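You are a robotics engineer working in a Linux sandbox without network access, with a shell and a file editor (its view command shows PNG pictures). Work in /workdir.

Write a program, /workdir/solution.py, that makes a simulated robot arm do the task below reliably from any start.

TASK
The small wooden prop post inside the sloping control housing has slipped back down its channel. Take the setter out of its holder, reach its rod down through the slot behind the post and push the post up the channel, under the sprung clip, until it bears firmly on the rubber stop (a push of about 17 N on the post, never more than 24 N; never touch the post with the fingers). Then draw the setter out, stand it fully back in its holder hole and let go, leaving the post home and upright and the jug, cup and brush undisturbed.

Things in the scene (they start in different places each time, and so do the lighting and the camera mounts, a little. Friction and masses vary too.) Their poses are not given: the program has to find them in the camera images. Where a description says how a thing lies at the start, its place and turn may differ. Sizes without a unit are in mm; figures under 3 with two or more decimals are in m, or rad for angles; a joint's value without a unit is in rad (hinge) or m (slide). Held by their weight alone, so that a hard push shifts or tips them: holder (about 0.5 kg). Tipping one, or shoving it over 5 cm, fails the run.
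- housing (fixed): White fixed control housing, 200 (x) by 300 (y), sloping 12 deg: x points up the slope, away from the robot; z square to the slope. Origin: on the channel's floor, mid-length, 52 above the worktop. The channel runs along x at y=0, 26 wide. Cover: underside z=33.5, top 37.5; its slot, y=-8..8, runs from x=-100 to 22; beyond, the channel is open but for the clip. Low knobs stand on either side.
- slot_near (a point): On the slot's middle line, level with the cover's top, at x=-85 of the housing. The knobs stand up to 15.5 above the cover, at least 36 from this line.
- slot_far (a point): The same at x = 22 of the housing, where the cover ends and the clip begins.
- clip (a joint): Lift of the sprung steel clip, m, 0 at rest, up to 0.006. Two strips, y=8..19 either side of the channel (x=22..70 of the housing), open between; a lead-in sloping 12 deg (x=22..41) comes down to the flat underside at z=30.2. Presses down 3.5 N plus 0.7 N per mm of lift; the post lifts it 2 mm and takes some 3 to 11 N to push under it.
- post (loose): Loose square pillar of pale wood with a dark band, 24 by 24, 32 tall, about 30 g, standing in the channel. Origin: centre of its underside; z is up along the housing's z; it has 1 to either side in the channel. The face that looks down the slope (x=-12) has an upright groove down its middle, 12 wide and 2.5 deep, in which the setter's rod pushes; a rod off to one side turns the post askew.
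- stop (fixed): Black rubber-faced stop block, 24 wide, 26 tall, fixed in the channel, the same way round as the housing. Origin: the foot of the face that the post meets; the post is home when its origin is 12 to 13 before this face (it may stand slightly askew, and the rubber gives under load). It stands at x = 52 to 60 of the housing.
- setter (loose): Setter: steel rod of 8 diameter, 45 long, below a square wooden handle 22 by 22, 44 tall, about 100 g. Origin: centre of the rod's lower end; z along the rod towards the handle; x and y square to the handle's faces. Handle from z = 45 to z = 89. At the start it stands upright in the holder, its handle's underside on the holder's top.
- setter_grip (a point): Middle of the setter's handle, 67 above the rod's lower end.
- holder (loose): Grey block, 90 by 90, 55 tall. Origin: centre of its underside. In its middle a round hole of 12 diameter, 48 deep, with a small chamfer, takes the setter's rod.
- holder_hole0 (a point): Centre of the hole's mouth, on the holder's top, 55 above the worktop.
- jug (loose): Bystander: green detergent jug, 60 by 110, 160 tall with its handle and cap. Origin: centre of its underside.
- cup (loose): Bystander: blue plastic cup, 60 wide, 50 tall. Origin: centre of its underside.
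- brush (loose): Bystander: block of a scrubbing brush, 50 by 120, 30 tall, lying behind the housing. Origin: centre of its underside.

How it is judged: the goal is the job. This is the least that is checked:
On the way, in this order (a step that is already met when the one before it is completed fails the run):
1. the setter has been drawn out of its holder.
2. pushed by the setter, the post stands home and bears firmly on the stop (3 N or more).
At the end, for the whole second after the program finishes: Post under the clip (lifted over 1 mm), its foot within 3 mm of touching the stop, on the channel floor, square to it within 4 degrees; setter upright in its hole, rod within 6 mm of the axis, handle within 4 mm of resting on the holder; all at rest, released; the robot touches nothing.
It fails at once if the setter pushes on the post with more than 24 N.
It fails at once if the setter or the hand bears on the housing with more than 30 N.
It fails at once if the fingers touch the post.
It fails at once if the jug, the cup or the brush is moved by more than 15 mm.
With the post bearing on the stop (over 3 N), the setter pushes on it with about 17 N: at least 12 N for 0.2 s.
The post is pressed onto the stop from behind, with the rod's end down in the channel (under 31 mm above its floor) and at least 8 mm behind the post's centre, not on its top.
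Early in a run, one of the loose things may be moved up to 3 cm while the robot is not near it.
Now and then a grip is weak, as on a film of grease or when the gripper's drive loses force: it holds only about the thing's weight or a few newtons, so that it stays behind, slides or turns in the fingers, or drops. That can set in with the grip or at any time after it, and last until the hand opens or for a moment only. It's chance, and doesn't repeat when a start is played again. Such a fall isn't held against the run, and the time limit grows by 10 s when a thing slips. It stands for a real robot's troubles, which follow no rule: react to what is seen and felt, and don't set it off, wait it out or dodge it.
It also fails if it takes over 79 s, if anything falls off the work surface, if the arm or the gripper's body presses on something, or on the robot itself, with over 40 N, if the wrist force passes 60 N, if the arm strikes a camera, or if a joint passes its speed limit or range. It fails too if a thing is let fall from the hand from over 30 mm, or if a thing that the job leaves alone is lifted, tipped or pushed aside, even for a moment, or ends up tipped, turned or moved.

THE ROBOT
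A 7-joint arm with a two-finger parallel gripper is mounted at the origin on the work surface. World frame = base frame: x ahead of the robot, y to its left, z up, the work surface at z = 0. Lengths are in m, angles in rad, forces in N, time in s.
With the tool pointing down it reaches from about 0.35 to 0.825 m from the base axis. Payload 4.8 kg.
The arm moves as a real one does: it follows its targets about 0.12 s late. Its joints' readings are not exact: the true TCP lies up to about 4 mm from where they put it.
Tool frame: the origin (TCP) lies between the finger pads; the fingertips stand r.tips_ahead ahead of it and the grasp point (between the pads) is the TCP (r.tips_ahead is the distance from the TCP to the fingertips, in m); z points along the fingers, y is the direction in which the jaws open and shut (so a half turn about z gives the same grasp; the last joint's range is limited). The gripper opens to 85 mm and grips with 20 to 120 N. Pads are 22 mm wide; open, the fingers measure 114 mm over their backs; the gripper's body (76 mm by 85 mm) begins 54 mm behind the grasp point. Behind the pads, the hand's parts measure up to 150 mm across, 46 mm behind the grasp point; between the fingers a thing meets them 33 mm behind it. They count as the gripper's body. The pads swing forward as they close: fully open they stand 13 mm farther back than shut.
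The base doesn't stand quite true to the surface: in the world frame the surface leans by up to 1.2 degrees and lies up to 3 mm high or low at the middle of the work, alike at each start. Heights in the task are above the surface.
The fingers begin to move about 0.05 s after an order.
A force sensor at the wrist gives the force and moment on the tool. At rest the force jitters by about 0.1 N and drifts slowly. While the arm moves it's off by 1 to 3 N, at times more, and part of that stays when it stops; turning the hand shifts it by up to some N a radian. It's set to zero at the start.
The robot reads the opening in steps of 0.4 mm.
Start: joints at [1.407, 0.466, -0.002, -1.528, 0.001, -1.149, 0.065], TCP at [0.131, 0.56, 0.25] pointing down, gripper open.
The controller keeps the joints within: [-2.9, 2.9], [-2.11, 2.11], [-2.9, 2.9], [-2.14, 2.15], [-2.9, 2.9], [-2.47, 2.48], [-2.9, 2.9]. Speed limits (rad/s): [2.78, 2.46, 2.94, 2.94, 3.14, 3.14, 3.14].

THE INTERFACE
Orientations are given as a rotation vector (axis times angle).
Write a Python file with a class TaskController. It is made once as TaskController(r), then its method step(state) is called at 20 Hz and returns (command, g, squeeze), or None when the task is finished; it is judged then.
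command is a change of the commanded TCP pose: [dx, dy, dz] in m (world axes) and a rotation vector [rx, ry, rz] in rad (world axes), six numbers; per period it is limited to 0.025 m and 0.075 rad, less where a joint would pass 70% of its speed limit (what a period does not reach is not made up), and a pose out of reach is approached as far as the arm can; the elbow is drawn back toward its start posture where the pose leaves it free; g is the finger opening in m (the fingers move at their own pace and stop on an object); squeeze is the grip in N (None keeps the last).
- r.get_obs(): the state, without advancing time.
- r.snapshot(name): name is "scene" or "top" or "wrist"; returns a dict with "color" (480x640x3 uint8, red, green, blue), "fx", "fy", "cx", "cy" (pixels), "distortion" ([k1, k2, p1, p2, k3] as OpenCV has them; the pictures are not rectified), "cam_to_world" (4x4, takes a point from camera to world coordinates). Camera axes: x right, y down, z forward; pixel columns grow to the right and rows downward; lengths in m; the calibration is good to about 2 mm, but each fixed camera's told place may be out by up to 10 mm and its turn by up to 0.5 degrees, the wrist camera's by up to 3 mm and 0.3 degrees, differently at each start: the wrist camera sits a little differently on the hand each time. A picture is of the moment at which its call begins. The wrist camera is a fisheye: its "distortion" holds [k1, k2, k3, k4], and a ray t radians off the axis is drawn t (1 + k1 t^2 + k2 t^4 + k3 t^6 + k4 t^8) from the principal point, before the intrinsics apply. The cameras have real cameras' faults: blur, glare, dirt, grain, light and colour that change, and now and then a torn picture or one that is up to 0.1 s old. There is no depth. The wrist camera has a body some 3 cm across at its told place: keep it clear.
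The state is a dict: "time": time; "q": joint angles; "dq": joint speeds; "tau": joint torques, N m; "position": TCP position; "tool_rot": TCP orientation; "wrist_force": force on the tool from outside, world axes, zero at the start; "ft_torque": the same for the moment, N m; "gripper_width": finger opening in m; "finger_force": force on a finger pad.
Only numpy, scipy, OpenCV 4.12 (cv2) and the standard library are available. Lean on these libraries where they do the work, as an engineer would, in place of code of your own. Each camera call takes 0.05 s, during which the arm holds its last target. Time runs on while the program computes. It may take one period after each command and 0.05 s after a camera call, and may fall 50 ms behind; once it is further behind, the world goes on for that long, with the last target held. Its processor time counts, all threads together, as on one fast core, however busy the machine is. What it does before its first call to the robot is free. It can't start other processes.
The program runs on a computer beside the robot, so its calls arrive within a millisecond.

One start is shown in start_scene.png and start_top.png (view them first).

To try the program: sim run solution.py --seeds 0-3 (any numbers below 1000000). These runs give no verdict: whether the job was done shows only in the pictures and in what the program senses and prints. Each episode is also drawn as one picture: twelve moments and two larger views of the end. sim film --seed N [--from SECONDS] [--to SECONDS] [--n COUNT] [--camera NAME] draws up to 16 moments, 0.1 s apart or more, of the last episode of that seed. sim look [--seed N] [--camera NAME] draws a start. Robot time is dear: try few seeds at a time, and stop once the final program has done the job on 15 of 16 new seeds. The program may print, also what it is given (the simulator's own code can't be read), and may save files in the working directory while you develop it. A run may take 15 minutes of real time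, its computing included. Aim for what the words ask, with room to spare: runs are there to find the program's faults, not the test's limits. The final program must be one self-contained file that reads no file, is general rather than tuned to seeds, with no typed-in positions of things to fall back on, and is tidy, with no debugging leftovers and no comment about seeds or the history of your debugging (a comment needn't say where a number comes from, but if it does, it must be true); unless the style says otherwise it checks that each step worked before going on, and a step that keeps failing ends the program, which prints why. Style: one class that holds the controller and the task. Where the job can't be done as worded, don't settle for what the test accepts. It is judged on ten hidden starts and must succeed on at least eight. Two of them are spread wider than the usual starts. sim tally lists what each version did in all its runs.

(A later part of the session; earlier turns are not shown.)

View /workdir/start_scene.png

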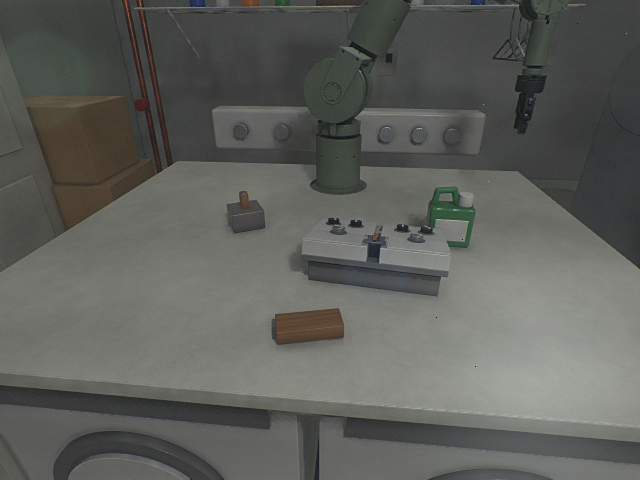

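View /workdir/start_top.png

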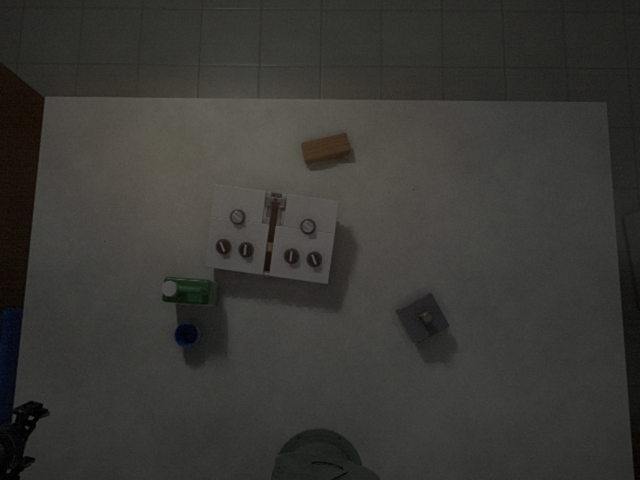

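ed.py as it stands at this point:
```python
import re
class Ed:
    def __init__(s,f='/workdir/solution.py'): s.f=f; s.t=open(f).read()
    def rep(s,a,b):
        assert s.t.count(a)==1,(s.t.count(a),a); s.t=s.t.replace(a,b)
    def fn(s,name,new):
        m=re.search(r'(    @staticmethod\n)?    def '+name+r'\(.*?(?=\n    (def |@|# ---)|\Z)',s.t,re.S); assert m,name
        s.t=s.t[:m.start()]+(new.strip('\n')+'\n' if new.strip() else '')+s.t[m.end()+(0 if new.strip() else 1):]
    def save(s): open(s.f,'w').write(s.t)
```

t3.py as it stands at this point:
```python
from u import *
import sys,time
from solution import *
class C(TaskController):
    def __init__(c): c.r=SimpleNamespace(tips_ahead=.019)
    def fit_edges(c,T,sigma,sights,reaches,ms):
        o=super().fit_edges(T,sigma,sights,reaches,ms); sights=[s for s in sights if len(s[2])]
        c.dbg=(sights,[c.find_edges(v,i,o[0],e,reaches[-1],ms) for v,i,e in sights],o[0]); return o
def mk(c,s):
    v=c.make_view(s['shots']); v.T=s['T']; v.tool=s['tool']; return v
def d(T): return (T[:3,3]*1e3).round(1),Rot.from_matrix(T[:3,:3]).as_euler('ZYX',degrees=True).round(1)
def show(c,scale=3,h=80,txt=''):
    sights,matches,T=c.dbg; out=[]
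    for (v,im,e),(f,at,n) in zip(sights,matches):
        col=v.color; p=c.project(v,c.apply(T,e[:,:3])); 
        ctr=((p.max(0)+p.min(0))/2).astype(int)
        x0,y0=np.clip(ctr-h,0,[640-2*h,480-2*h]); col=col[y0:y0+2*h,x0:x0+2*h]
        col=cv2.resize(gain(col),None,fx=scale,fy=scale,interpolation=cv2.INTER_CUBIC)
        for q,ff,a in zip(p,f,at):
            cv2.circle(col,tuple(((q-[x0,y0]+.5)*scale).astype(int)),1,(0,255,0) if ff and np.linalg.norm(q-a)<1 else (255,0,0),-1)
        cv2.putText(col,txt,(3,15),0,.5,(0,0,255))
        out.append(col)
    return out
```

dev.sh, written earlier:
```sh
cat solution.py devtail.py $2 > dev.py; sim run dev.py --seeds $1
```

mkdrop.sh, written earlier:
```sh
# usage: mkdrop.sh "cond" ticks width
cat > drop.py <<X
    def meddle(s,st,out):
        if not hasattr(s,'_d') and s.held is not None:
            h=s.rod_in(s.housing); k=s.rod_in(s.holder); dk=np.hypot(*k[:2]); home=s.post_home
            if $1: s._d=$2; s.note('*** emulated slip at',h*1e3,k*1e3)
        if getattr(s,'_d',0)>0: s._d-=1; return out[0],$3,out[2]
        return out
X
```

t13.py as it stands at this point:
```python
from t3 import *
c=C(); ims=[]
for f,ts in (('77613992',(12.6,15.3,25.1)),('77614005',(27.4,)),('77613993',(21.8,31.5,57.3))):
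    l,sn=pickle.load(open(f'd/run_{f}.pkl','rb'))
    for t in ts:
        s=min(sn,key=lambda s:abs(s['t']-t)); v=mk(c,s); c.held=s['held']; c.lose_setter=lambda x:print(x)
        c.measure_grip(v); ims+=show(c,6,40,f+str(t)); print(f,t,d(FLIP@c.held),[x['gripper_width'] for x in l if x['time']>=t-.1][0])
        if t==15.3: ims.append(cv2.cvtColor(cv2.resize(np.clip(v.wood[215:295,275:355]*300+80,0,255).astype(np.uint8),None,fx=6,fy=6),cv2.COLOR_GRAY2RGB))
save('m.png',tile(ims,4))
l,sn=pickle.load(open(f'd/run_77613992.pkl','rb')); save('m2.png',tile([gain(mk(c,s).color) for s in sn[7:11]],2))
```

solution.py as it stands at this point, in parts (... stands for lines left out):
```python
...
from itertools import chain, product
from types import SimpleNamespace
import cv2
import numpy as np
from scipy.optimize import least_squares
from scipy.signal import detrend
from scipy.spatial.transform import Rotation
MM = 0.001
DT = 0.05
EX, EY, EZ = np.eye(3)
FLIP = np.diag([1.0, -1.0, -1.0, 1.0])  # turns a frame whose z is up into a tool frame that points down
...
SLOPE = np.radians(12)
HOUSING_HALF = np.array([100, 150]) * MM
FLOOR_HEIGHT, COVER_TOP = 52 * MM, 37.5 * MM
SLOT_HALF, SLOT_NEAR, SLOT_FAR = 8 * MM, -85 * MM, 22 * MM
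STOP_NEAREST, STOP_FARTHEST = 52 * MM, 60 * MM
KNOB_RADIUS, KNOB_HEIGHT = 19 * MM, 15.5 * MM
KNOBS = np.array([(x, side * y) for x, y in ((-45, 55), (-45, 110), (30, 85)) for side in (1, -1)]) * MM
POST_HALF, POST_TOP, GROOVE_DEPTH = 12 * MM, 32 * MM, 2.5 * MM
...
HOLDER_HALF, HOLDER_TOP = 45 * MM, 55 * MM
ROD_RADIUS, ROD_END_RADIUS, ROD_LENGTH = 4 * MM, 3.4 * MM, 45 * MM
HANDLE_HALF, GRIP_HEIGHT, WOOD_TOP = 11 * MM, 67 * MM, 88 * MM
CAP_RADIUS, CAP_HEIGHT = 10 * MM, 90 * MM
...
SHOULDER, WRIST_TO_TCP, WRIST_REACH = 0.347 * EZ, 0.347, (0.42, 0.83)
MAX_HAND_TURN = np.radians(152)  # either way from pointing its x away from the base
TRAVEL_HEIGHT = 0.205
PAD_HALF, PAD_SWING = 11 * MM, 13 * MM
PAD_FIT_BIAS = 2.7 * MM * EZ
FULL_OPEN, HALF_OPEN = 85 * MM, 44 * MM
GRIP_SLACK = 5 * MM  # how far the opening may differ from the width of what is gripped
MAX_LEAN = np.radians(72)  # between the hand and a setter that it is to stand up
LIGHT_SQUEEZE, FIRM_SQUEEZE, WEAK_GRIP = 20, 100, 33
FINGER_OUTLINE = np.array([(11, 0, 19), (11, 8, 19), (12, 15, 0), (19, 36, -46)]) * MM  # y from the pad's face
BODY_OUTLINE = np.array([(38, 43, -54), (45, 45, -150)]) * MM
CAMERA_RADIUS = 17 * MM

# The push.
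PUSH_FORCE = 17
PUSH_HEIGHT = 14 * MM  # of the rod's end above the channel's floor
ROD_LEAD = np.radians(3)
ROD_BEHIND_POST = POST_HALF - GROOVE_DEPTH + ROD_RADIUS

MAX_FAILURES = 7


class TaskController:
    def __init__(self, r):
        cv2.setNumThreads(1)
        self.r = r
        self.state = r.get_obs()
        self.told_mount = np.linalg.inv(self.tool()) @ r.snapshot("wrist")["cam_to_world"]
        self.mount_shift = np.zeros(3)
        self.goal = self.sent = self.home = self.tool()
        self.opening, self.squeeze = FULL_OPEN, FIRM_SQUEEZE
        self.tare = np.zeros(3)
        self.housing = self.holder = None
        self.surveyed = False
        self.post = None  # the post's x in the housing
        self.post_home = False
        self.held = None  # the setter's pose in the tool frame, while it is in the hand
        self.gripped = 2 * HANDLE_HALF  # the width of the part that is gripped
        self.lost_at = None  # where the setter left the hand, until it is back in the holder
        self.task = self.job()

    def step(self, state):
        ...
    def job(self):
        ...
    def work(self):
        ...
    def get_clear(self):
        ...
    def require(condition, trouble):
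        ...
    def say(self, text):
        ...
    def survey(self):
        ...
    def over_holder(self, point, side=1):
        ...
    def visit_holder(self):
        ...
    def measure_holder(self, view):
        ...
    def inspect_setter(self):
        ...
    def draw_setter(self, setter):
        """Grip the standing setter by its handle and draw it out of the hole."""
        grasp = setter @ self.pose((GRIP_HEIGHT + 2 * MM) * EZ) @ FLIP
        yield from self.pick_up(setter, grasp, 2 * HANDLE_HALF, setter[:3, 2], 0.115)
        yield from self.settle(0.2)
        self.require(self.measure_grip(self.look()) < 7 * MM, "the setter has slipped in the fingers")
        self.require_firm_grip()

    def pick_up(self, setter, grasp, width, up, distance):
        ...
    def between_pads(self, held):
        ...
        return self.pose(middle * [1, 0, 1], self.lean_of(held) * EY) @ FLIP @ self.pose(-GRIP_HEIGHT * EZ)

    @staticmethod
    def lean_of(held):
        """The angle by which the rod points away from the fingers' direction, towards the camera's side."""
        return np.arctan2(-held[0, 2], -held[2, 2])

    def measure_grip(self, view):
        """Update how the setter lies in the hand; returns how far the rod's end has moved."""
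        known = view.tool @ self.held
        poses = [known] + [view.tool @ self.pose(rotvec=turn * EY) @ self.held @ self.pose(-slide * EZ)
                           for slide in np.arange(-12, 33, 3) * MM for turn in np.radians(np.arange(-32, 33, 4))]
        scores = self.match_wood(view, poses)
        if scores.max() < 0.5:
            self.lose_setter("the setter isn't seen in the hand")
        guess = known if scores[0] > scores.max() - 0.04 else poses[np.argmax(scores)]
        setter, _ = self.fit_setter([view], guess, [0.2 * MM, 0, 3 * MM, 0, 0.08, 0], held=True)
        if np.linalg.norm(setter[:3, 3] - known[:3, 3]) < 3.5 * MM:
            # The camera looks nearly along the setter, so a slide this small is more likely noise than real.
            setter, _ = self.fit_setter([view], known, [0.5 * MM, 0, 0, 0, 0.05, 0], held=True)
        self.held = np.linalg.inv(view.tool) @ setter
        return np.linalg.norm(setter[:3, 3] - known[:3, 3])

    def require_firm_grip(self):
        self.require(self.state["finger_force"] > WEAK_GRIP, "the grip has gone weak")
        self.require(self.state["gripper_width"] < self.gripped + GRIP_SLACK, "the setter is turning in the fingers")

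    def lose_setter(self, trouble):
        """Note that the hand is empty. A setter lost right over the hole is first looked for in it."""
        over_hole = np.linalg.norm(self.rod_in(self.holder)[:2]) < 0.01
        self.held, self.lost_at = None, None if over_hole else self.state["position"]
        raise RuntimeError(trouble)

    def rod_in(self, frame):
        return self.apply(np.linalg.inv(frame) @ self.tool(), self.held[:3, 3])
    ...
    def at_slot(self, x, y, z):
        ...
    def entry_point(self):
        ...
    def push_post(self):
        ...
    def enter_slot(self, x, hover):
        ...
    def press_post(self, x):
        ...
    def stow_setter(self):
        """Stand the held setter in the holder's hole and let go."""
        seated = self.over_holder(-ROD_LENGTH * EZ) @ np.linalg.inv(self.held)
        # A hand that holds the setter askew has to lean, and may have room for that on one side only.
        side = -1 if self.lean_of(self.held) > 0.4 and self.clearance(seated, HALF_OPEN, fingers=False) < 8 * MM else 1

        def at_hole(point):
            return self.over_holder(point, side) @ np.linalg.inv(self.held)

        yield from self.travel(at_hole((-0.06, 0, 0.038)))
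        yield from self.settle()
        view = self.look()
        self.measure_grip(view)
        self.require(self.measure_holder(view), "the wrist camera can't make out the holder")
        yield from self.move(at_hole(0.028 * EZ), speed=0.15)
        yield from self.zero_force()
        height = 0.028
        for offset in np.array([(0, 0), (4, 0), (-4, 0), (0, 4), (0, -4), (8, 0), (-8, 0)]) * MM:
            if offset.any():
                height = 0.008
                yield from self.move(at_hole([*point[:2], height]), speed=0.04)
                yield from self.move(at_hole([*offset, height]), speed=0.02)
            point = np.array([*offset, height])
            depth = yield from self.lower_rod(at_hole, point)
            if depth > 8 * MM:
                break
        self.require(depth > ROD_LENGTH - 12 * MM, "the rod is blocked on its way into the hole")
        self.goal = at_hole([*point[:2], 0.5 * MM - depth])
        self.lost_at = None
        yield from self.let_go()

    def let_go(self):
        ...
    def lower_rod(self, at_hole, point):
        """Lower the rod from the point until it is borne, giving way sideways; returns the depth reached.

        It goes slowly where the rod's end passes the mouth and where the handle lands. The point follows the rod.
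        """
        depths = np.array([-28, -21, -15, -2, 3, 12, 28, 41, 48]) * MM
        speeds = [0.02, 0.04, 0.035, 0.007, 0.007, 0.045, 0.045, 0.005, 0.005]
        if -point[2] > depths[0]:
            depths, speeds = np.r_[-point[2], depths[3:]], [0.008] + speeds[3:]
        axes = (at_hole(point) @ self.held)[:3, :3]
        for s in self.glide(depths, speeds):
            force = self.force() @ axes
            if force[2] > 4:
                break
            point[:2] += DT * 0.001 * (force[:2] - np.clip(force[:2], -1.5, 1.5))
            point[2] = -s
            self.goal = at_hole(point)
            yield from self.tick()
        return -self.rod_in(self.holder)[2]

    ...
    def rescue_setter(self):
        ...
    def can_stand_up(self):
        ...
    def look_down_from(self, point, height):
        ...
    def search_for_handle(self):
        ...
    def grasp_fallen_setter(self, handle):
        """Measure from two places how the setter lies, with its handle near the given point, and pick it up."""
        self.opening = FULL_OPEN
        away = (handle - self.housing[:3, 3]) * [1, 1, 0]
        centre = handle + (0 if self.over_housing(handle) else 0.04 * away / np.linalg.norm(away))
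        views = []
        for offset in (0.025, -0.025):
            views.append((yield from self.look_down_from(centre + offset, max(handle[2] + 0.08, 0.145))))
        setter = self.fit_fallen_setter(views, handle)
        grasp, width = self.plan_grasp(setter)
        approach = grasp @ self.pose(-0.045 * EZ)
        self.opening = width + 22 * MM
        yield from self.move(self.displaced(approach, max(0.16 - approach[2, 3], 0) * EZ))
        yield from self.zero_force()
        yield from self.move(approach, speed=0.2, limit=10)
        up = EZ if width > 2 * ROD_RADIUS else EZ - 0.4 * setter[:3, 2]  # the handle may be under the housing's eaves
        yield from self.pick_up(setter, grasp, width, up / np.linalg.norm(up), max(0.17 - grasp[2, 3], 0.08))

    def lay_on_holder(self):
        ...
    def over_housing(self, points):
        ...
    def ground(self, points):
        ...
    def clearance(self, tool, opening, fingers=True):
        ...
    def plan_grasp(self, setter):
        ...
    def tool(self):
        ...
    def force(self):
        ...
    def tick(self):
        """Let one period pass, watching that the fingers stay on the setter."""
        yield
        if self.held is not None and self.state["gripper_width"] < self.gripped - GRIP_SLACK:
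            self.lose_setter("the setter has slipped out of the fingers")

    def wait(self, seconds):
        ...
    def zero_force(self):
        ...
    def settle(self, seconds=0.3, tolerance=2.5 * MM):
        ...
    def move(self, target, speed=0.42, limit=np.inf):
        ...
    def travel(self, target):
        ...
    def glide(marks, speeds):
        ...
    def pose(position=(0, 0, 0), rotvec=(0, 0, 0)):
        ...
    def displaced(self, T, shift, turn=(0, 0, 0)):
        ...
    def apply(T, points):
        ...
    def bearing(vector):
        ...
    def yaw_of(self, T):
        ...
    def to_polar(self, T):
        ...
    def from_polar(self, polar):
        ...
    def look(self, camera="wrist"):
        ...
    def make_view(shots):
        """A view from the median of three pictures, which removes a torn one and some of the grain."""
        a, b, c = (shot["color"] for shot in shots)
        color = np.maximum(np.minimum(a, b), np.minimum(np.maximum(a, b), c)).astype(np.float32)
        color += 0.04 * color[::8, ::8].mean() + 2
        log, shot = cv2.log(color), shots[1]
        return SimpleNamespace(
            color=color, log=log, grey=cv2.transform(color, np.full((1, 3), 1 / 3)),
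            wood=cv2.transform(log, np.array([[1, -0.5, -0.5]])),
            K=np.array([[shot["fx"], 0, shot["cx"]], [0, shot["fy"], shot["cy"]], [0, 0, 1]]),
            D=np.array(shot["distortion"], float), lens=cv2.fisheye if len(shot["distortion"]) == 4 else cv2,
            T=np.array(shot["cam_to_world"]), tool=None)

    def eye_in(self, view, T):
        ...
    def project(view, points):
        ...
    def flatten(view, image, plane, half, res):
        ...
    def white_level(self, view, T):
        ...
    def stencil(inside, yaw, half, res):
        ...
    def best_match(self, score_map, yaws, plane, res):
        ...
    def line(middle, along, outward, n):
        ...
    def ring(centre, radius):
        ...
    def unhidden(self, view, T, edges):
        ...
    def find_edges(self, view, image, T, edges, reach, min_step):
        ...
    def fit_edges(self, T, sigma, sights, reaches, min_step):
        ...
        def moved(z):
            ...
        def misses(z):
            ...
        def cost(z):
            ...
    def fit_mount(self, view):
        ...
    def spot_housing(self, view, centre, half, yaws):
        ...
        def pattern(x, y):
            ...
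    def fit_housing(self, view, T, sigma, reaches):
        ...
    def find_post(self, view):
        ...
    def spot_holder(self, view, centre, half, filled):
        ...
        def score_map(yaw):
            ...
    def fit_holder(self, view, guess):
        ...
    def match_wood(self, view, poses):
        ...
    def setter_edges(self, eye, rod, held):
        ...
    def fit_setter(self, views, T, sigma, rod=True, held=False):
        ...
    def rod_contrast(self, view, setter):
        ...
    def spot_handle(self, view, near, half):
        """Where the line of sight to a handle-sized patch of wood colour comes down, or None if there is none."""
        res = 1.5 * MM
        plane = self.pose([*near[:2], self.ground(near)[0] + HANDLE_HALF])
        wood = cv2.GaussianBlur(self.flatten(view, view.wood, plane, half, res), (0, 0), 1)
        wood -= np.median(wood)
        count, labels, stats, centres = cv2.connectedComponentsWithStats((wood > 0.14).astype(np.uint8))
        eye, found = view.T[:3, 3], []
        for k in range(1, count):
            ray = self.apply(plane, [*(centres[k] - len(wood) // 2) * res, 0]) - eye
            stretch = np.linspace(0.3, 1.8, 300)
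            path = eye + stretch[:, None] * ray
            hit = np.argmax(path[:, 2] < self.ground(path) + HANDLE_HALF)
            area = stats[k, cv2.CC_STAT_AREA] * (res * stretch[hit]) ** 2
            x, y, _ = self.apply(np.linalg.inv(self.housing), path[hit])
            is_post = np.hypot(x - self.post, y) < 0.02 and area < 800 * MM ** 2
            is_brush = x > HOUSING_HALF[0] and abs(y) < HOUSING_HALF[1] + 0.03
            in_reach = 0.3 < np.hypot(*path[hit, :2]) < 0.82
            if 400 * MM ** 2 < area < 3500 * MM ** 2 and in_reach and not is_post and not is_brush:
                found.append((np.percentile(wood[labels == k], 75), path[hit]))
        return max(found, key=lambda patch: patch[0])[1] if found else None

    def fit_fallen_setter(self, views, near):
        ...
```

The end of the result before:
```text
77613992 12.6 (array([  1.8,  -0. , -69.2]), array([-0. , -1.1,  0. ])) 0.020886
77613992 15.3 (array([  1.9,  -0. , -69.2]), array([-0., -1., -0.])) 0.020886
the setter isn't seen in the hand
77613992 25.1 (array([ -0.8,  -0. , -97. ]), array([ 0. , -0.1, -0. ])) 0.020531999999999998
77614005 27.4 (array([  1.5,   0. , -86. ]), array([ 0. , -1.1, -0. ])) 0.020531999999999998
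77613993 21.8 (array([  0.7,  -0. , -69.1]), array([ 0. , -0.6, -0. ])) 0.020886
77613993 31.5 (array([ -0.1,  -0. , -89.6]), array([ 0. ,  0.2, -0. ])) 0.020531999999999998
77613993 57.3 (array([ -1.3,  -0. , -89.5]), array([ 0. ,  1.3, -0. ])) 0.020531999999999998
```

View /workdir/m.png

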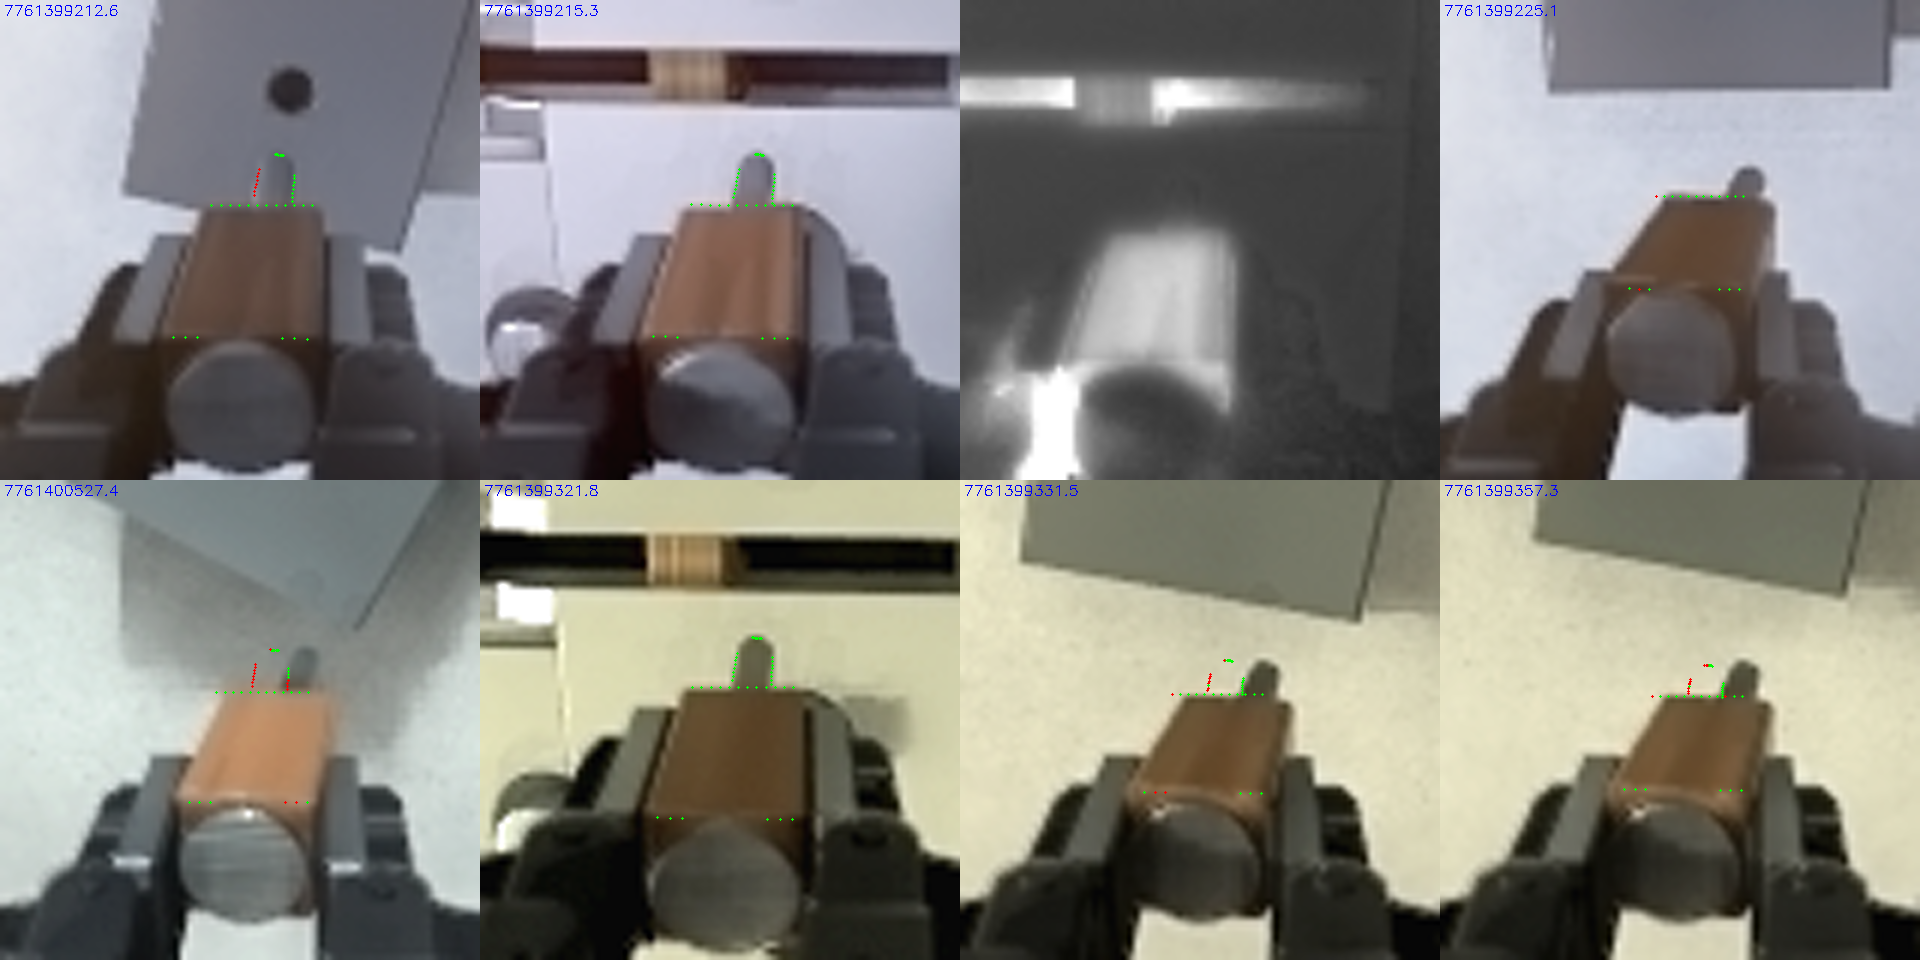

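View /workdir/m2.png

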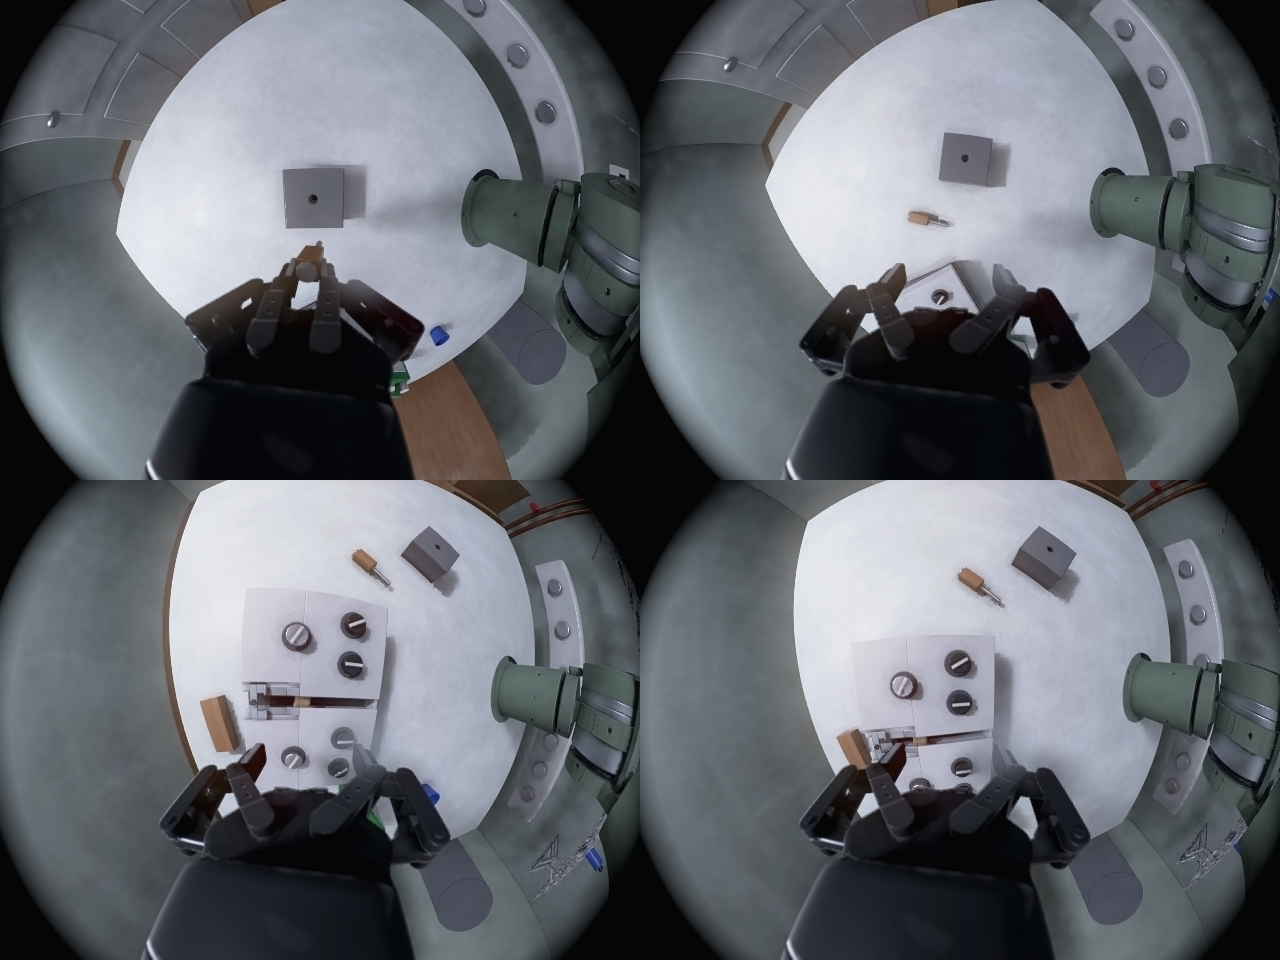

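```bash
cd /workdir; python3 - <<'E'
from ed import *
e=Ed()
e.rep('''        log, shot = cv2.log(color), shots[1]
        return SimpleNamespace(
            color=color, log=log, grey=cv2.transform(color, np.full((1, 3), 1 / 3)),
            wood=cv2.transform(log, np.array([[1, -0.5, -0.5]])),
''','''        log, grey, shot = cv2.log(color), cv2.transform(color, np.full((1, 3), 1 / 3)), shots[1]
        redness = cv2.transform(log, np.array([[1, -0.5, -0.5]]))
        white = np.float32(np.percentile(grey[::8, ::8], 90))
        redness -= np.median(redness[::8, ::8][grey[::8, ::8] > 0.8 * white])
        lit = np.minimum(cv2.blur(grey, (3, 3)) / (LIT * white), 1) ** 2  # glare tints dark things most
        return SimpleNamespace(
            color=color, log=log, grey=grey, wood=np.minimum(redness, 0.6) * lit,
''')
e.fn('measure_grip','''
    def measure_grip(self, view):
        """Update how the setter lies in the hand; returns how far the rod's end has moved."""
        known = view.tool @ self.held
        poses = [known] + [view.tool @ self.pose(rotvec=turn * EY) @ self.held @ self.pose(-slide * EZ)
                           for slide in np.arange(-12, 33, 3) * MM for turn in np.radians(np.arange(-32, 33, 4))]
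        scores = self.match_wood(view, poses)
        setter = poses[np.argmax(scores)]
        if scores.max() < max(scores[0] + 0.04, 0.5):
            setter, _ = self.fit_setter([view], known, [0.2 * MM, 0, 3 * MM, 0, 0.08, 0], held=True)
        if np.linalg.norm(setter[:3, 3] - known[:3, 3]) < 3.5 * MM:
            # The camera looks nearly along the setter, so a slide this small is more likely noise than real.
            setter, _ = self.fit_setter([view], known, [0.5 * MM, 0, 0, 0.005, 0.05, 0], held=True)
        else:
            # Having slipped, it may also hang askew between the pads.
            poses = [setter @ self.pose(CAP_HEIGHT * EZ, tilt * EX) @ self.pose(-CAP_HEIGHT * EZ)
                     for tilt in np.radians(np.arange(-9, 10, 1.5))]
            setter = poses[np.argmax(self.match_wood(view, poses))]
            setter, _ = self.fit_setter([view], setter, [0.5 * MM, MM, 3 * MM, 0.04, 0.08, 0], held=True)
            self.doubt = 8 * MM
        self.held = np.linalg.inv(view.tool) @ setter
        return np.linalg.norm(setter[:3, 3] - known[:3, 3])
''')
e.fn('lose_setter','')
e.rep('''            self.lose_setter("the setter has slipped out of the fingers")
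''','''            over_hole = np.linalg.norm(self.rod_in(self.holder)[:2]) < 0.01  # then it is first looked for in it
            self.held, self.lost_at = None, None if over_hole else self.state["position"]
            raise RuntimeError("the setter has slipped out of the fingers")
''')
e.rep('''        self.lost_at = None  # where''','''        self.doubt = 0  # how far the held setter may be from its known place along its length
        self.lost_at = None  # where''')
e.rep('''        grasp = setter @ self.pose((GRIP_HEIGHT + 2 * MM) * EZ) @ FLIP
''','''        grasp, self.doubt = setter @ self.pose((GRIP_HEIGHT + 2 * MM) * EZ) @ FLIP, 3 * MM
''')
e.rep('''        grasp, width = self.plan_grasp(setter)
''','''        (grasp, width), self.doubt = self.plan_grasp(setter), 5 * MM
''')
old=e.t[e.t.index("        height = 0.028\n"):e.t.index("        self.goal = at_hole([*point[:2], 0.5")]
e.rep(old,'''        for offset in np.array([(0, 0), (5, 0), (-5, 0), (0, 5), (0, -5)]) * MM:
            point = np.array([*offset, 0.028])
            if offset.any():
                point[2] = 6 * MM - depth
                yield from self.move(self.displaced(self.goal, 8 * MM * EZ), speed=0.05)
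                yield from self.move(at_hole(point), speed=0.03)
            depth = yield from self.lower_rod(at_hole, point)
            if depth > 12 * MM:
                break
        self.require(depth > ROD_LENGTH - 12 * MM, "the rod is blocked on its way into the hole")
''')
e.rep('''        depths = np.array([-28, -21, -15, -2, 3, 12, 28, 41, 48]) * MM
        speeds = [0.02, 0.04, 0.035, 0.007, 0.007, 0.045, 0.045, 0.005, 0.005]
        if -point[2] > depths[0]:
            depths, speeds = np.r_[-point[2], depths[3:]], [0.008] + speeds[3:]
        axes = (at_hole(point) @ self.held)[:3, :3]
        for s in self.glide(depths, speeds):
            force = self.force() @ axes
            if force[2] > 4:
                break
            point[:2] += DT * 0.001 * (force[:2] - np.clip(force[:2], -1.5, 1.5))
            point[2] = -s
''','''        axes = (at_hole(point) @ self.held)[:3, :3]
        speed = 0
        while -point[2] < ROD_LENGTH + self.doubt:
            force = self.force() @ axes
            if force[2] > 4:
                break
            room = min(abs(point[2]), abs(point[2] + ROD_LENGTH - MM)) - self.doubt
            speed = min(speed + 0.008, np.interp(room, [0, 0.013], [0.006, 0.045]))
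            point += DT * np.r_[0.001 * (force[:2] - np.clip(force[:2], -1.5, 1.5)), -speed]
''')
e.rep("found.append((np.percentile(wood[labels == k], 75), path[hit]))","found.append((np.percentile(wood[labels == k], 75) - 0.5 * np.linalg.norm((path[hit] - near)[:2]), path[hit]))")
e.rep("MAX_FAILURES = 7","MAX_FAILURES = 7\nLIT = 0.3")
e.save()
E
cat > t14.py <<'E'
from t3 import *
import solution
c=C(); D=[]
for f in sorted(glob.glob('d/run_[67]*')):
    l,sn=pickle.load(open(f,'rb'))
    for i,s in enumerate(sn):
        if s['tool'] is None or s['K'] is None or i<3: continue
        if s['held'] is not None: D.append(('h',f,s))
        elif np.linalg.norm(s['tool'][:2,3]-s['K'][:2,3])<.004 and s['tool'][2,3]<.15: D.append(('s',f,s))
for lit in (.01,.2,.3,.4,.5):
    solution.LIT=lit; R={'h':[],'s':[]}
    for k,f,s in D:
        v=mk(c,s); c.holder=s['K']
        if k=='h': poses=[v.tool@s['held']]+[v.tool @ c.pose(rotvec=turn * EY) @ s['held'] @ c.pose(-slide * EZ) for slide in np.arange(-12, 33, 6) * MM for turn in np.radians(np.arange(-32, 33, 8))]
        else: poses=[c.over_holder(-.045*EZ)@c.pose(rotvec=y*EZ) for y in np.radians(np.arange(-45,45,6))]
        sc=c.match_wood(v,poses); R[k].append((sc.max(),sc.max()-sc[0]))
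    print(lit,np.sort(np.array(R['h'])[:,0])[:8].round(2),np.median(np.array(R['h'])[:,0]),np.sort(np.array(R['h'])[:,1])[-10:].round(2),np.sort(np.array(R['s'])[:,0])[:6].round(2))
E
python3 -W ignore t14.py; python3 -W ignore t13.py
```

View /workdir/m.png

```text
0.01 [0.48 0.56 0.6  0.81 0.82 0.82 0.82 0.82] 0.9160867661817573 [0.   0.   0.   0.01 0.01 0.02 0.02 0.15 0.2  0.34] [0.89 0.89 0.9  0.93 0.94 0.94]
0.2 [0.62 0.72 0.78 0.81 0.82 0.82 0.82 0.82] 0.9125689607618364 [0.   0.   0.   0.01 0.02 0.02 0.02 0.13 0.3  0.34] [0.89 0.89 0.9  0.93 0.94 0.94]
0.3 [0.78 0.78 0.79 0.8  0.81 0.81 0.81 0.82] 0.9085598638360979 [0.01 0.01 0.02 0.02 0.03 0.04 0.06 0.18 0.34 0.34] [0.89 0.89 0.9  0.93 0.93 0.93]
0.4 [0.7  0.72 0.76 0.76 0.77 0.79 0.79 0.79] 0.9123665003747514 [0.01 0.02 0.02 0.03 0.04 0.08 0.09 0.22 0.35 0.36] [0.87 0.87 0.89 0.91 0.92 0.93]
0.5 [0.55 0.62 0.63 0.72 0.74 0.74 0.77 0.77] 0.90734856140933 [0.02 0.03 0.03 0.04 0.04 0.14 0.19 0.25 0.37 0.37] [0.85 0.85 0.89 0.9  0.9  0.91]
77613992 12.6 (array([  1.7,  -0.2, -69.2]), array([ 0. , -1. , -0.2])) 0.020886
77613992 15.3 (array([  1.9,   0.1, -69.2]), array([ 0., -1.,  0.])) 0.020886
77613992 25.1 (array([ -0.8,  -0.7, -96.8]), array([ 0. , -0. , -0.3])) 0.020531999999999998
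77614005 27.4 (array([  2.4,  -7.2, -85.9]), array([ 0. , -2. , -4.9])) 0.020531999999999998
77613993 21.8 (array([  0.7,  -0.1, -69.1]), array([-0. , -0.6, -0.1])) 0.020886
77613993 31.5 (array([ -0.8,  -9.2, -90. ]), array([-0.1,  0.8, -6.3])) 0.020531999999999998
77613993 57.3 (array([ -1.3,   0. , -89.5]), array([0. , 1.3, 0. ])) 0.020531999999999998
```

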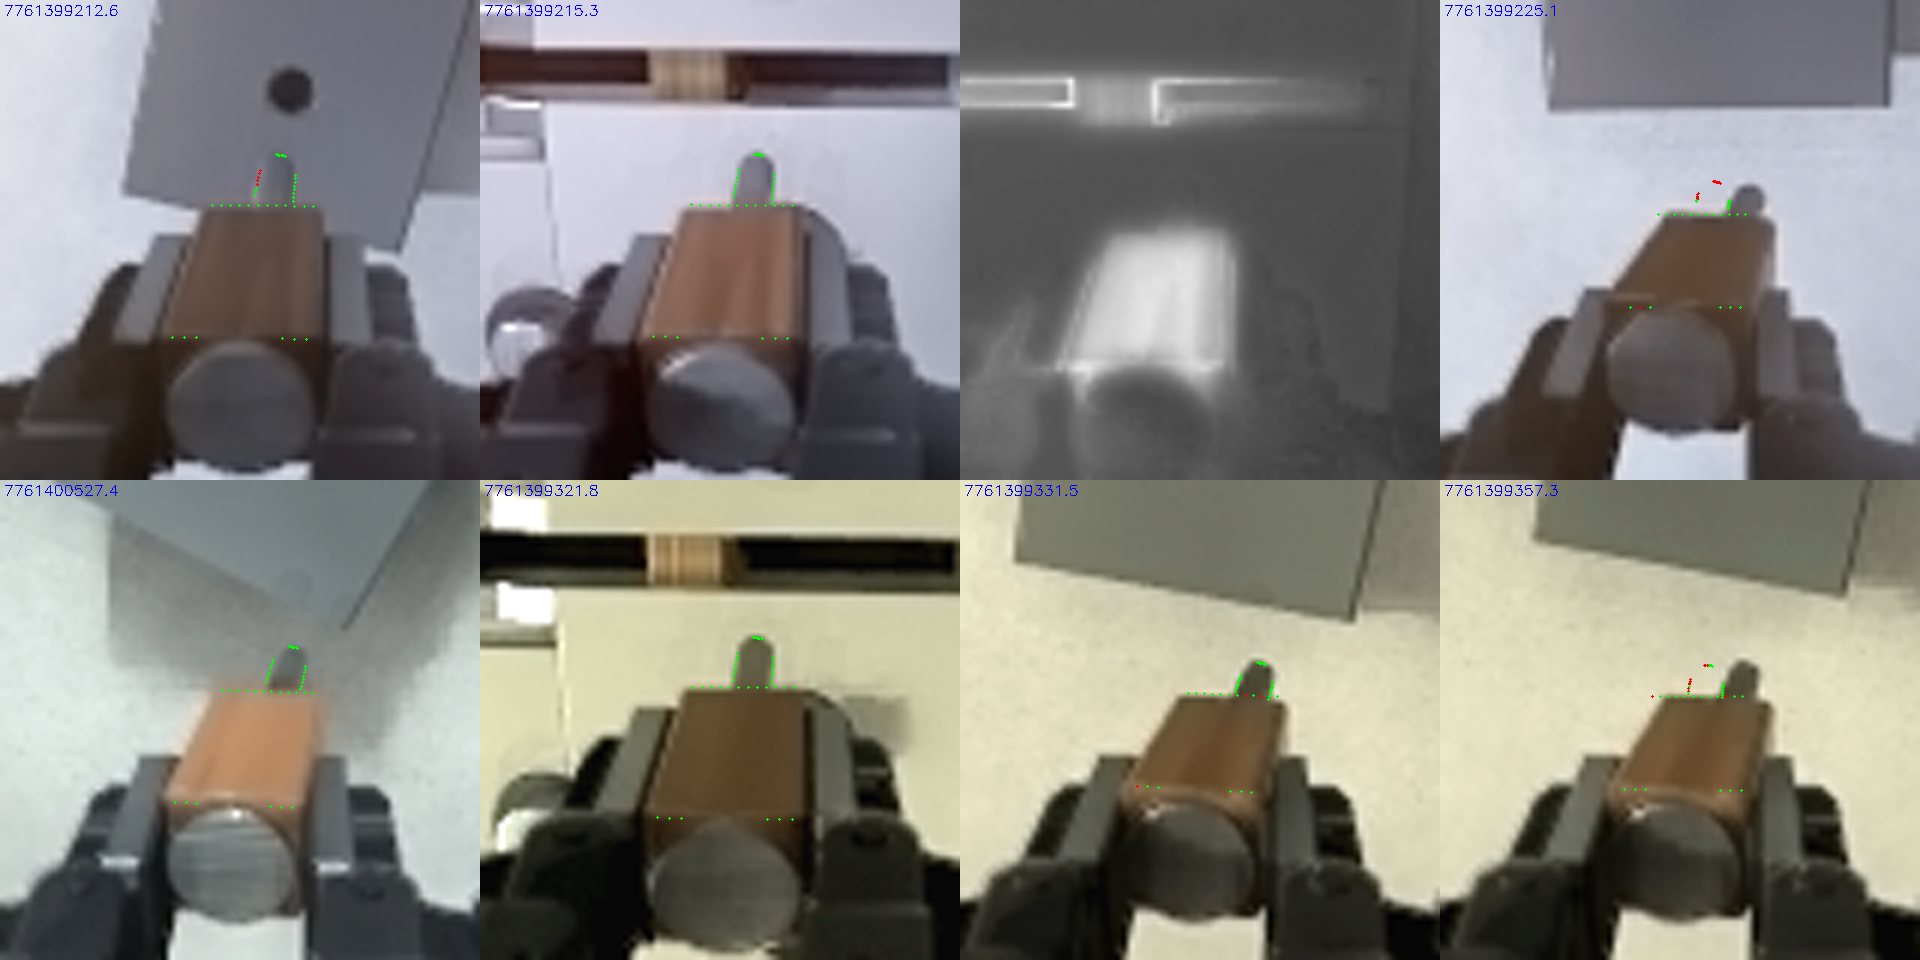

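```bash
cd /workdir; python3 - <<'E'
from ed import *
e=Ed()
e.rep("\nLIT = 0.3","")
e.rep("(LIT * white)","(0.26 * white)")
e.fn('measure_grip','''
    def measure_grip(self, view):
        """Update how the setter lies in the hand; returns how far the rod's end has moved."""
        known = view.tool @ self.held
        fits = [self.fit_setter([view], known, [0.2 * MM, 0, 3 * MM, 0.005, 0.08, 0], held=True)]
        # It may have slid and turned in the plane of the pads, and then hang askew between them.
        poses = [view.tool @ self.pose(rotvec=turn * EY) @ self.held @ self.pose(-slide * EZ)
                 for slide in np.arange(-12, 33, 3) * MM for turn in np.radians(np.arange(-32, 33, 4))]
        slipped = poses[np.argmax(self.match_wood(view, poses))] @ self.pose(CAP_HEIGHT * EZ)
        fits += [self.fit_setter([view], slipped @ self.pose(rotvec=tilt * EX) @ self.pose(-CAP_HEIGHT * EZ),
                                 [0.5 * MM, 0.5 * MM, 3 * MM, 0.03, 0.08, 0], held=True)
                 for tilt in np.radians([0, 3, -3, 6, -6, 9, -9])]
        merit = self.match_wood(view, [fit[0] for fit in fits]) + [fit[1] for fit in fits]
        merit[0] += 0.2
        setter = fits[np.argmax(merit)][0]
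        if np.linalg.norm(setter[:3, 3] - known[:3, 3]) < 3.5 * MM:
            # The camera looks nearly along the setter, so a slide this small is more likely noise than real.
            setter, _ = self.fit_setter([view], known, [0.5 * MM, 0, 0, 0.005, 0.05, 0], held=True)
        else:
            self.doubt = 8 * MM
        self.held = np.linalg.inv(view.tool) @ setter
        return np.linalg.norm(setter[:3, 3] - known[:3, 3])
''')
e.save()
E
cat > t15.py <<'E'
from t3 import *
c=C(); R=[]
_f=C.fit_setter
def fs(c,*a,**k):
    o=_f(c,*a,**k); c.sh.append(round(float(o[1]),2)); return o
C.fit_setter=fs
for f in sorted(glob.glob('d/run_[6789]*')):
    l,sn=pickle.load(open(f,'rb'))
    for s in sn:
        if s['held'] is None: continue
        v=mk(c,s); c.held=s['held']; c.sh=[]; t=time.time(); m=c.measure_grip(v)*1e3; R.append((m,max(c.sh[1:8])-c.sh[0],time.time()-t))
        if m>2.3 or R[-1][1]>.1: print(f,round(s['t'],1),round(m,1),*d(FLIP@c.held),c.sh)
print(len(R),np.median(R,0))
E
python3 -W ignore t15.py
```

```text
d/run_61618224.pkl 13.5 2.2 [  2.6  -0.2 -70. ] [ 0.  -1.7 -0.1] [0.79, 0.86, 0.6, 0.93, 0.62, 0.57, 0.4, 0.45, 0.79]
d/run_61618233.pkl 13.3 2.3 [  3.   -0.3 -69.7] [ 0.  -1.9 -0.2] [0.93, 0.95, 0.9, 0.55, 0.48, 0.55, 0.29, 0.29, 0.9]
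d/run_74877071.pkl 46.0 4.0 [ 32.9   0.  -69.3] [  0.  -36.5   0. ] [0.79, 0.74, 0.74, 0.76, 0.74, 0.67, 0.6, 0.5, 0.52]
d/run_77613992.pkl 25.1 29.2 [ -1.7  -9.6 -96.6] [ 0.2  0.7 -6.9] [0.26, 0.89, 0.83, 1.0, 0.72, 0.98, 0.67, 0.52]
d/run_77613993.pkl 31.5 22.9 [ -0.9  -9.2 -90. ] [-0.1  0.9 -5.8] [0.26, 0.71, 0.48, 0.93, 0.4, 0.95, 0.29, 0.93]
d/run_77613993.pkl 57.3 9.2 [ -0.9  -9.2 -90.1] [-0.1  0.9 -6.5] [0.64, 0.64, 0.45, 0.95, 0.4, 0.86, 0.38, 0.57]
d/run_77614005.pkl 27.4 17.3 [  2.4  -7.1 -85.9] [ 0. -2. -5.] [0.36, 0.69, 0.6, 0.93, 0.48, 0.93, 0.55, 0.71]
54 [0.4987 0.     0.1838]
```

```bash
cd /workdir; sh dev.sh 15,17 drop.py 2>&1 | grep -v "housing \[" ; sh mkdrop.sh "h[2]<0.09 and h[2]>0.06 and abs(h[1])<.012 and not home" 8 0.026; sh dev.sh 18-20 drop.py | grep -v "housing \["
```

```text
seed 15: stopped at 30.48 s: the force at the wrist passed 60 N (30.48 s, 0.28 s of it while the program computed)
  peaks (forces smoothed over 0.04 s; joint_speed as a share of its limit): {'wrist_N': 65.48, 'joint_speed': 0.25}
  printed:
    /workdir/d/run_80622241.pkl
      6.3 holder [ 340.8 -296.5   63.7] [49.5 -0.   0.3] [1.0, 1.0]
      7.6 standing [ -0.8  -0.3 -45. ] [9.7 0.  0. ] 0.94 0.97
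     12.4 held [  1.9  -0.2 -69.1] [ 0.  -1.4 -0.1] moved 1.68 0.86 [0.24, 0.74] 94.99
     15.2 held [  1.9   0.1 -69.1] [ 0.  -1.4  0.1] moved 0.27 0.93 [0.43, 0.86] 95.06
     20.6 *** emulated slip at [ 0.93  0.55 14.52] [403.33   2.4    7.66]
     20.7 s  trouble: the grip has gone weak
     25.0 held [  -0.5   -0.4 -102.8] [ 0.  -0.5 -0.4] moved 33.83 0.73 [0.5, 0.57] 94.69
     25.0 holder [ 338.9 -295.2   63.7] [49.3 -0.   0.3] [1.0, 1.0]
     30.4 depth 18.41 [  0.     0.   -24.13] [-0.14 -0.05 36.36]
     30.4 s  trouble: the rod is blocked on its way into the hole
seed 17: ran (64.41 s, 0.76 s of it while the program computed)
  peaks (forces smoothed over 0.04 s; joint_speed as a share of its limit): {'wrist_N': 26.28, 'joint_speed': 0.21}
  printed:
    /workdir/d/run_80621698.pkl
      6.3 holder [526.1 275.4  58.6] [16.9  0.4 -0.3] [0.41, 1.0]
      8.0 standing [ -0.7   0.5 -45. ] [-12.5   0.    0. ] 0.96 0.78
     12.9 held [  1.5  -0.3 -70.1] [ 0.  -0.7 -0.2] moved 1.13 0.92 [0.31, 0.98] 96.82
     14.7 held [  1.4  -0.3 -70.1] [ 0.  -0.7 -0.3] moved 0.12 0.92 [0.69, 0.93] 96.81
     20.1 *** emulated slip at [ 0.78  0.33 14.51] [   0.09 -321.26   11.91]
     20.2 s  trouble: the grip has gone weak
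     24.5 held [ -0.2  -9.4 -90. ] [-0.2  0.8 -6. ] moved 21.91 0.88 [0.55, 0.88] 95.29
     24.5 holder [523.9 273.4  59.1] [17.   0.5 -0.3] [0.99, 0.99]
     33.0 depth 49.3 [  0.     0.   -50.73] [-3.64  1.57 12.86]
     35.6 standing [  1.1   0.9 -45. ] [-2.3  0.   0. ] 0.94 0.68
     39.9 held [ -0.1  -0.4 -68.9] [ 0.  -0.2 -0.3] moved 0.81 0.93 [0.57, 0.93] 97.76
     41.8 held [ -0.1  -0.3 -68.9] [ 0.  -0.2 -0.3] moved 0.08 0.91 [0.52, 1.0] 97.83
     41.8 post [-16.0, -16.5, 16.0]
     50.2 s  pressed with 16.5 N, the post's front at x = 55.1 mm
     50.2 press: F max [16.16  1.19  4.18] err y -0.18 0.5 z -0.93 0.77 y 0.0
     50.9 after press [14.  14.2 14.7 15.  15.4 15.4 15.5 15.7 16.2 16.1 16.5 16.8  9.   3.   0.1  0.4  0.6  0.3 -0.4  0.2]
     52.5 post [-16.0, -16.5, 16.0, 42.0]
     52.5 held [ -0.1  -0.3 -68.9] [ 0.  -0.2 -0.3] moved 0.02 0.91 [0.55, 1.0] 98.7
     55.7 held [ -0.1  -0.3 -68.9] [ 0.  -0.2 -0.3] moved 0.04 0.93 [0.48, 0.98] 98.73
     55.7 holder [522.7 272.8  59.2] [16.9  0.5 -0.3] [0.99, 0.99]
     61.3 depth 44.92 [  0.     0.   -46.33] [-2.24  1.   12.4 ]
     63.0 standing [ -0.4   0.4 -45. ] [-3.5  0.   0. ] 0.97 0.7
     63.0 s  done: the post is home and the setter stands in its holder
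seed 15 drawn, picture: /workdir/pics/film_39_15.png
seed 17 drawn, picture: /workdir/pics/film_39_17.png
2 run
seed 18: ran (43.48 s, 0.38 s of it while the program computed)
  peaks (forces smoothed over 0.04 s; joint_speed as a share of its limit): {'wrist_N': 10.38, 'joint_speed': 0.35}
  printed:
    /workdir/d/run_81649288.pkl
      6.2 holder [527.2 355.5  58.1] [10.3  0.3 -0.1] [0.84, 0.84]
      7.3 standing [ -1.   0. -45.] [-7.1  0.   0. ] 0.94 0.93
     11.7 held [  3.3  -0.1 -68.2] [ 0.  -1.1 -0.1] moved 0.87 0.93 [0.57, 1.0] 97.74
     13.5 *** emulated slip at [-36.74   7.96  89.9 ] [ -15.23 -272.46   77.78]
     13.9 held [ 48.4  -6.4 -85.4] [ -0.1 -28.   -3.5] moved 48.72 0.44 [0.57, 0.5] 0.0
     13.9 s  trouble: the setter has slipped in the fingers
     14.9 s  trouble: the setter has slipped out of the fingers
     20.3 s  trouble: the fallen setter is nowhere to be seen
     23.3 holder [525.9 352.5  57.9] [10.1  0.3 -0.1] [0.81, 0.81]
     24.7 s  trouble: the setter isn't standing in its holder
     30.8 s  trouble: the fallen setter is nowhere to be seen
     33.8 holder [525.8 352.5  58. ] [10.1  0.3 -0.1] [0.82, 0.81]
     35.2 s  trouble: the setter isn't standing in its holder
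     41.4 s  trouble: the fallen setter is nowhere to be seen
     42.2 s  giving up after 7 failed steps
seed 19: stopped at 23.12 s: the force at the wrist passed 60 N (23.12 s, 0.53 s of it while the program computed)
  peaks (forces smoothed over 0.04 s; joint_speed as a share of its limit): {'wrist_N': 70.64, 'joint_speed': 0.4}
  printed:
    /workdir/d/run_81649927.pkl
      6.2 holder [521.2 295.7  59.2] [19.3  0.4 -0.2] [0.9, 0.9]
      7.1 standing [ -0.6   0.3 -45. ] [ 0.2  0.  -0. ] 0.95 0.85
     11.4 held [  1.4  -0.2 -68.6] [ 0.  -1.4 -0.2] moved 1.3 0.93 [0.52, 1.0] 97.43
     13.1 *** emulated slip at [-38.35   8.46  89.43] [ -14.13 -268.78   75.83]
     13.5 held [ 49.8 -14.9 -83.9] [ -0.7 -29.7  -9. ] moved 52.78 0.39 [0.43, 0.57] 0.0
     13.5 s  trouble: the setter has slipped in the fingers
     14.5 s  trouble: the setter has slipped out of the fingers
     18.2 fallen [572.08  32.93  91.41] axis [-0.97  0.2   0.11] x [0.14 0.13 0.98]
     18.2 grasp [ 57.5  -0.  -50.5] [  0. -60.  -0.] [-13.87 -20.97 -12.16] 22.0
     23.1 s  trouble: the setter has slipped out of the fingers
seed 20: ran (80.03 s, 0.92 s of it while the program computed)
  peaks (forces smoothed over 0.04 s; joint_speed as a share of its limit): {'wrist_N': 16.8, 'joint_speed': 0.42}
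  printed:
    /workdir/d/run_81649249.pkl
      6.6 holder [473.8 385.4  58.6] [53.1  0.3  0.1] [0.61, 0.88]
      8.1 standing [ -0.4  -0.1 -45. ] [14.6  0.   0. ] 0.96 0.89
     12.4 held [  1.3  -0.  -69.3] [ 0.  -1.1 -0. ] moved 1.24 0.93 [0.33, 0.93] 97.63
     14.6 *** emulated slip at [-27.95   9.48  83.58] [-292.66 -341.84   73.2 ]
     15.0 held [ 51.1  -1.1 -87.8] [ -0.  -28.7  -0.8] moved 53.15 0.58 [0.36, 0.62] 0.0
     15.0 s  trouble: the setter has slipped in the fingers
     16.0 s  trouble: the setter has slipped out of the fingers
     20.5 fallen [587.25 -63.22  99.19] axis [ 0.98 -0.03  0.2 ] x [-0.2   0.    0.98]
     20.5 grasp [-67.   0. -12.] [180. -90.   0.] [  1.23 -11.64   4.29] 22.0
     37.2 fallen [482.21 390.08  69.15] axis [-0.71  0.71  0.  ] x [0.01 0.   1.  ]
     37.2 grasp [ 36.7   0.  -67.1] [ -0. -40.   0.] [-49.75  -4.32 -84.56] 22.0
     44.9 held [ 36.8  -0.5 -67.3] [  0.  -40.5  -0.5] moved 0.77 0.86 [0.4, 0.98] 98.68
     44.9 holder [475.6 382.1  60.9] [52.6  0.3  0.1] [0.87, 0.85]
     51.5 depth 45.53 [  0.     0.   -46.84] [-0.17  0.09  4.28]
     53.9 standing [ -1.6   0.3 -45. ] [-3.3  0.   0. ] 0.93 0.62
     58.1 held [  0.3   0.1 -68.8] [-0.  -0.2  0.1] moved 0.33 0.94 [0.43, 0.86] 97.76
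     60.8 held [ -0.1   0.  -68.8] [0.  0.1 0. ] moved 0.36 0.93 [0.5, 0.98] 97.91
     69.8 s  pressed with 16.4 N, the post's front at x = 56.6 mm
     69.8 press: F max [16.02  1.11  3.96] err y 0.08 0.76 z -0.85 0.69 y 0.0
     70.4 after press [14.1 14.5 14.3 14.7 15.1 15.3 15.7 15.9 15.8 16.  16.4 15.8  9.6  2.8 -0.2  0.3  0.2  0.1  0.3  0.3]
     72.0 post [-4.5, -5.0, 44.0]
     72.0 held [ -0.   -0.  -68.8] [ 0.   0.1 -0. ] moved 0.07 0.93 [0.48, 0.95] 98.68
     75.7 held [  0.2  -0.1 -68.8] [ 0.  -0.2 -0. ] moved 0.2 0.93 [0.5, 0.98] 98.76
     75.7 holder [473.8 384.5  58.8] [53.1  0.4  0.1] [1.0, 1.0]
    dev stop
seed 18 drawn, picture: /workdir/pics/film_42_18.png
seed 19 drawn, picture: /workdir/pics/film_42_19.png
seed 20 drawn, picture: /workdir/pics/film_42_20.png
3 run
```

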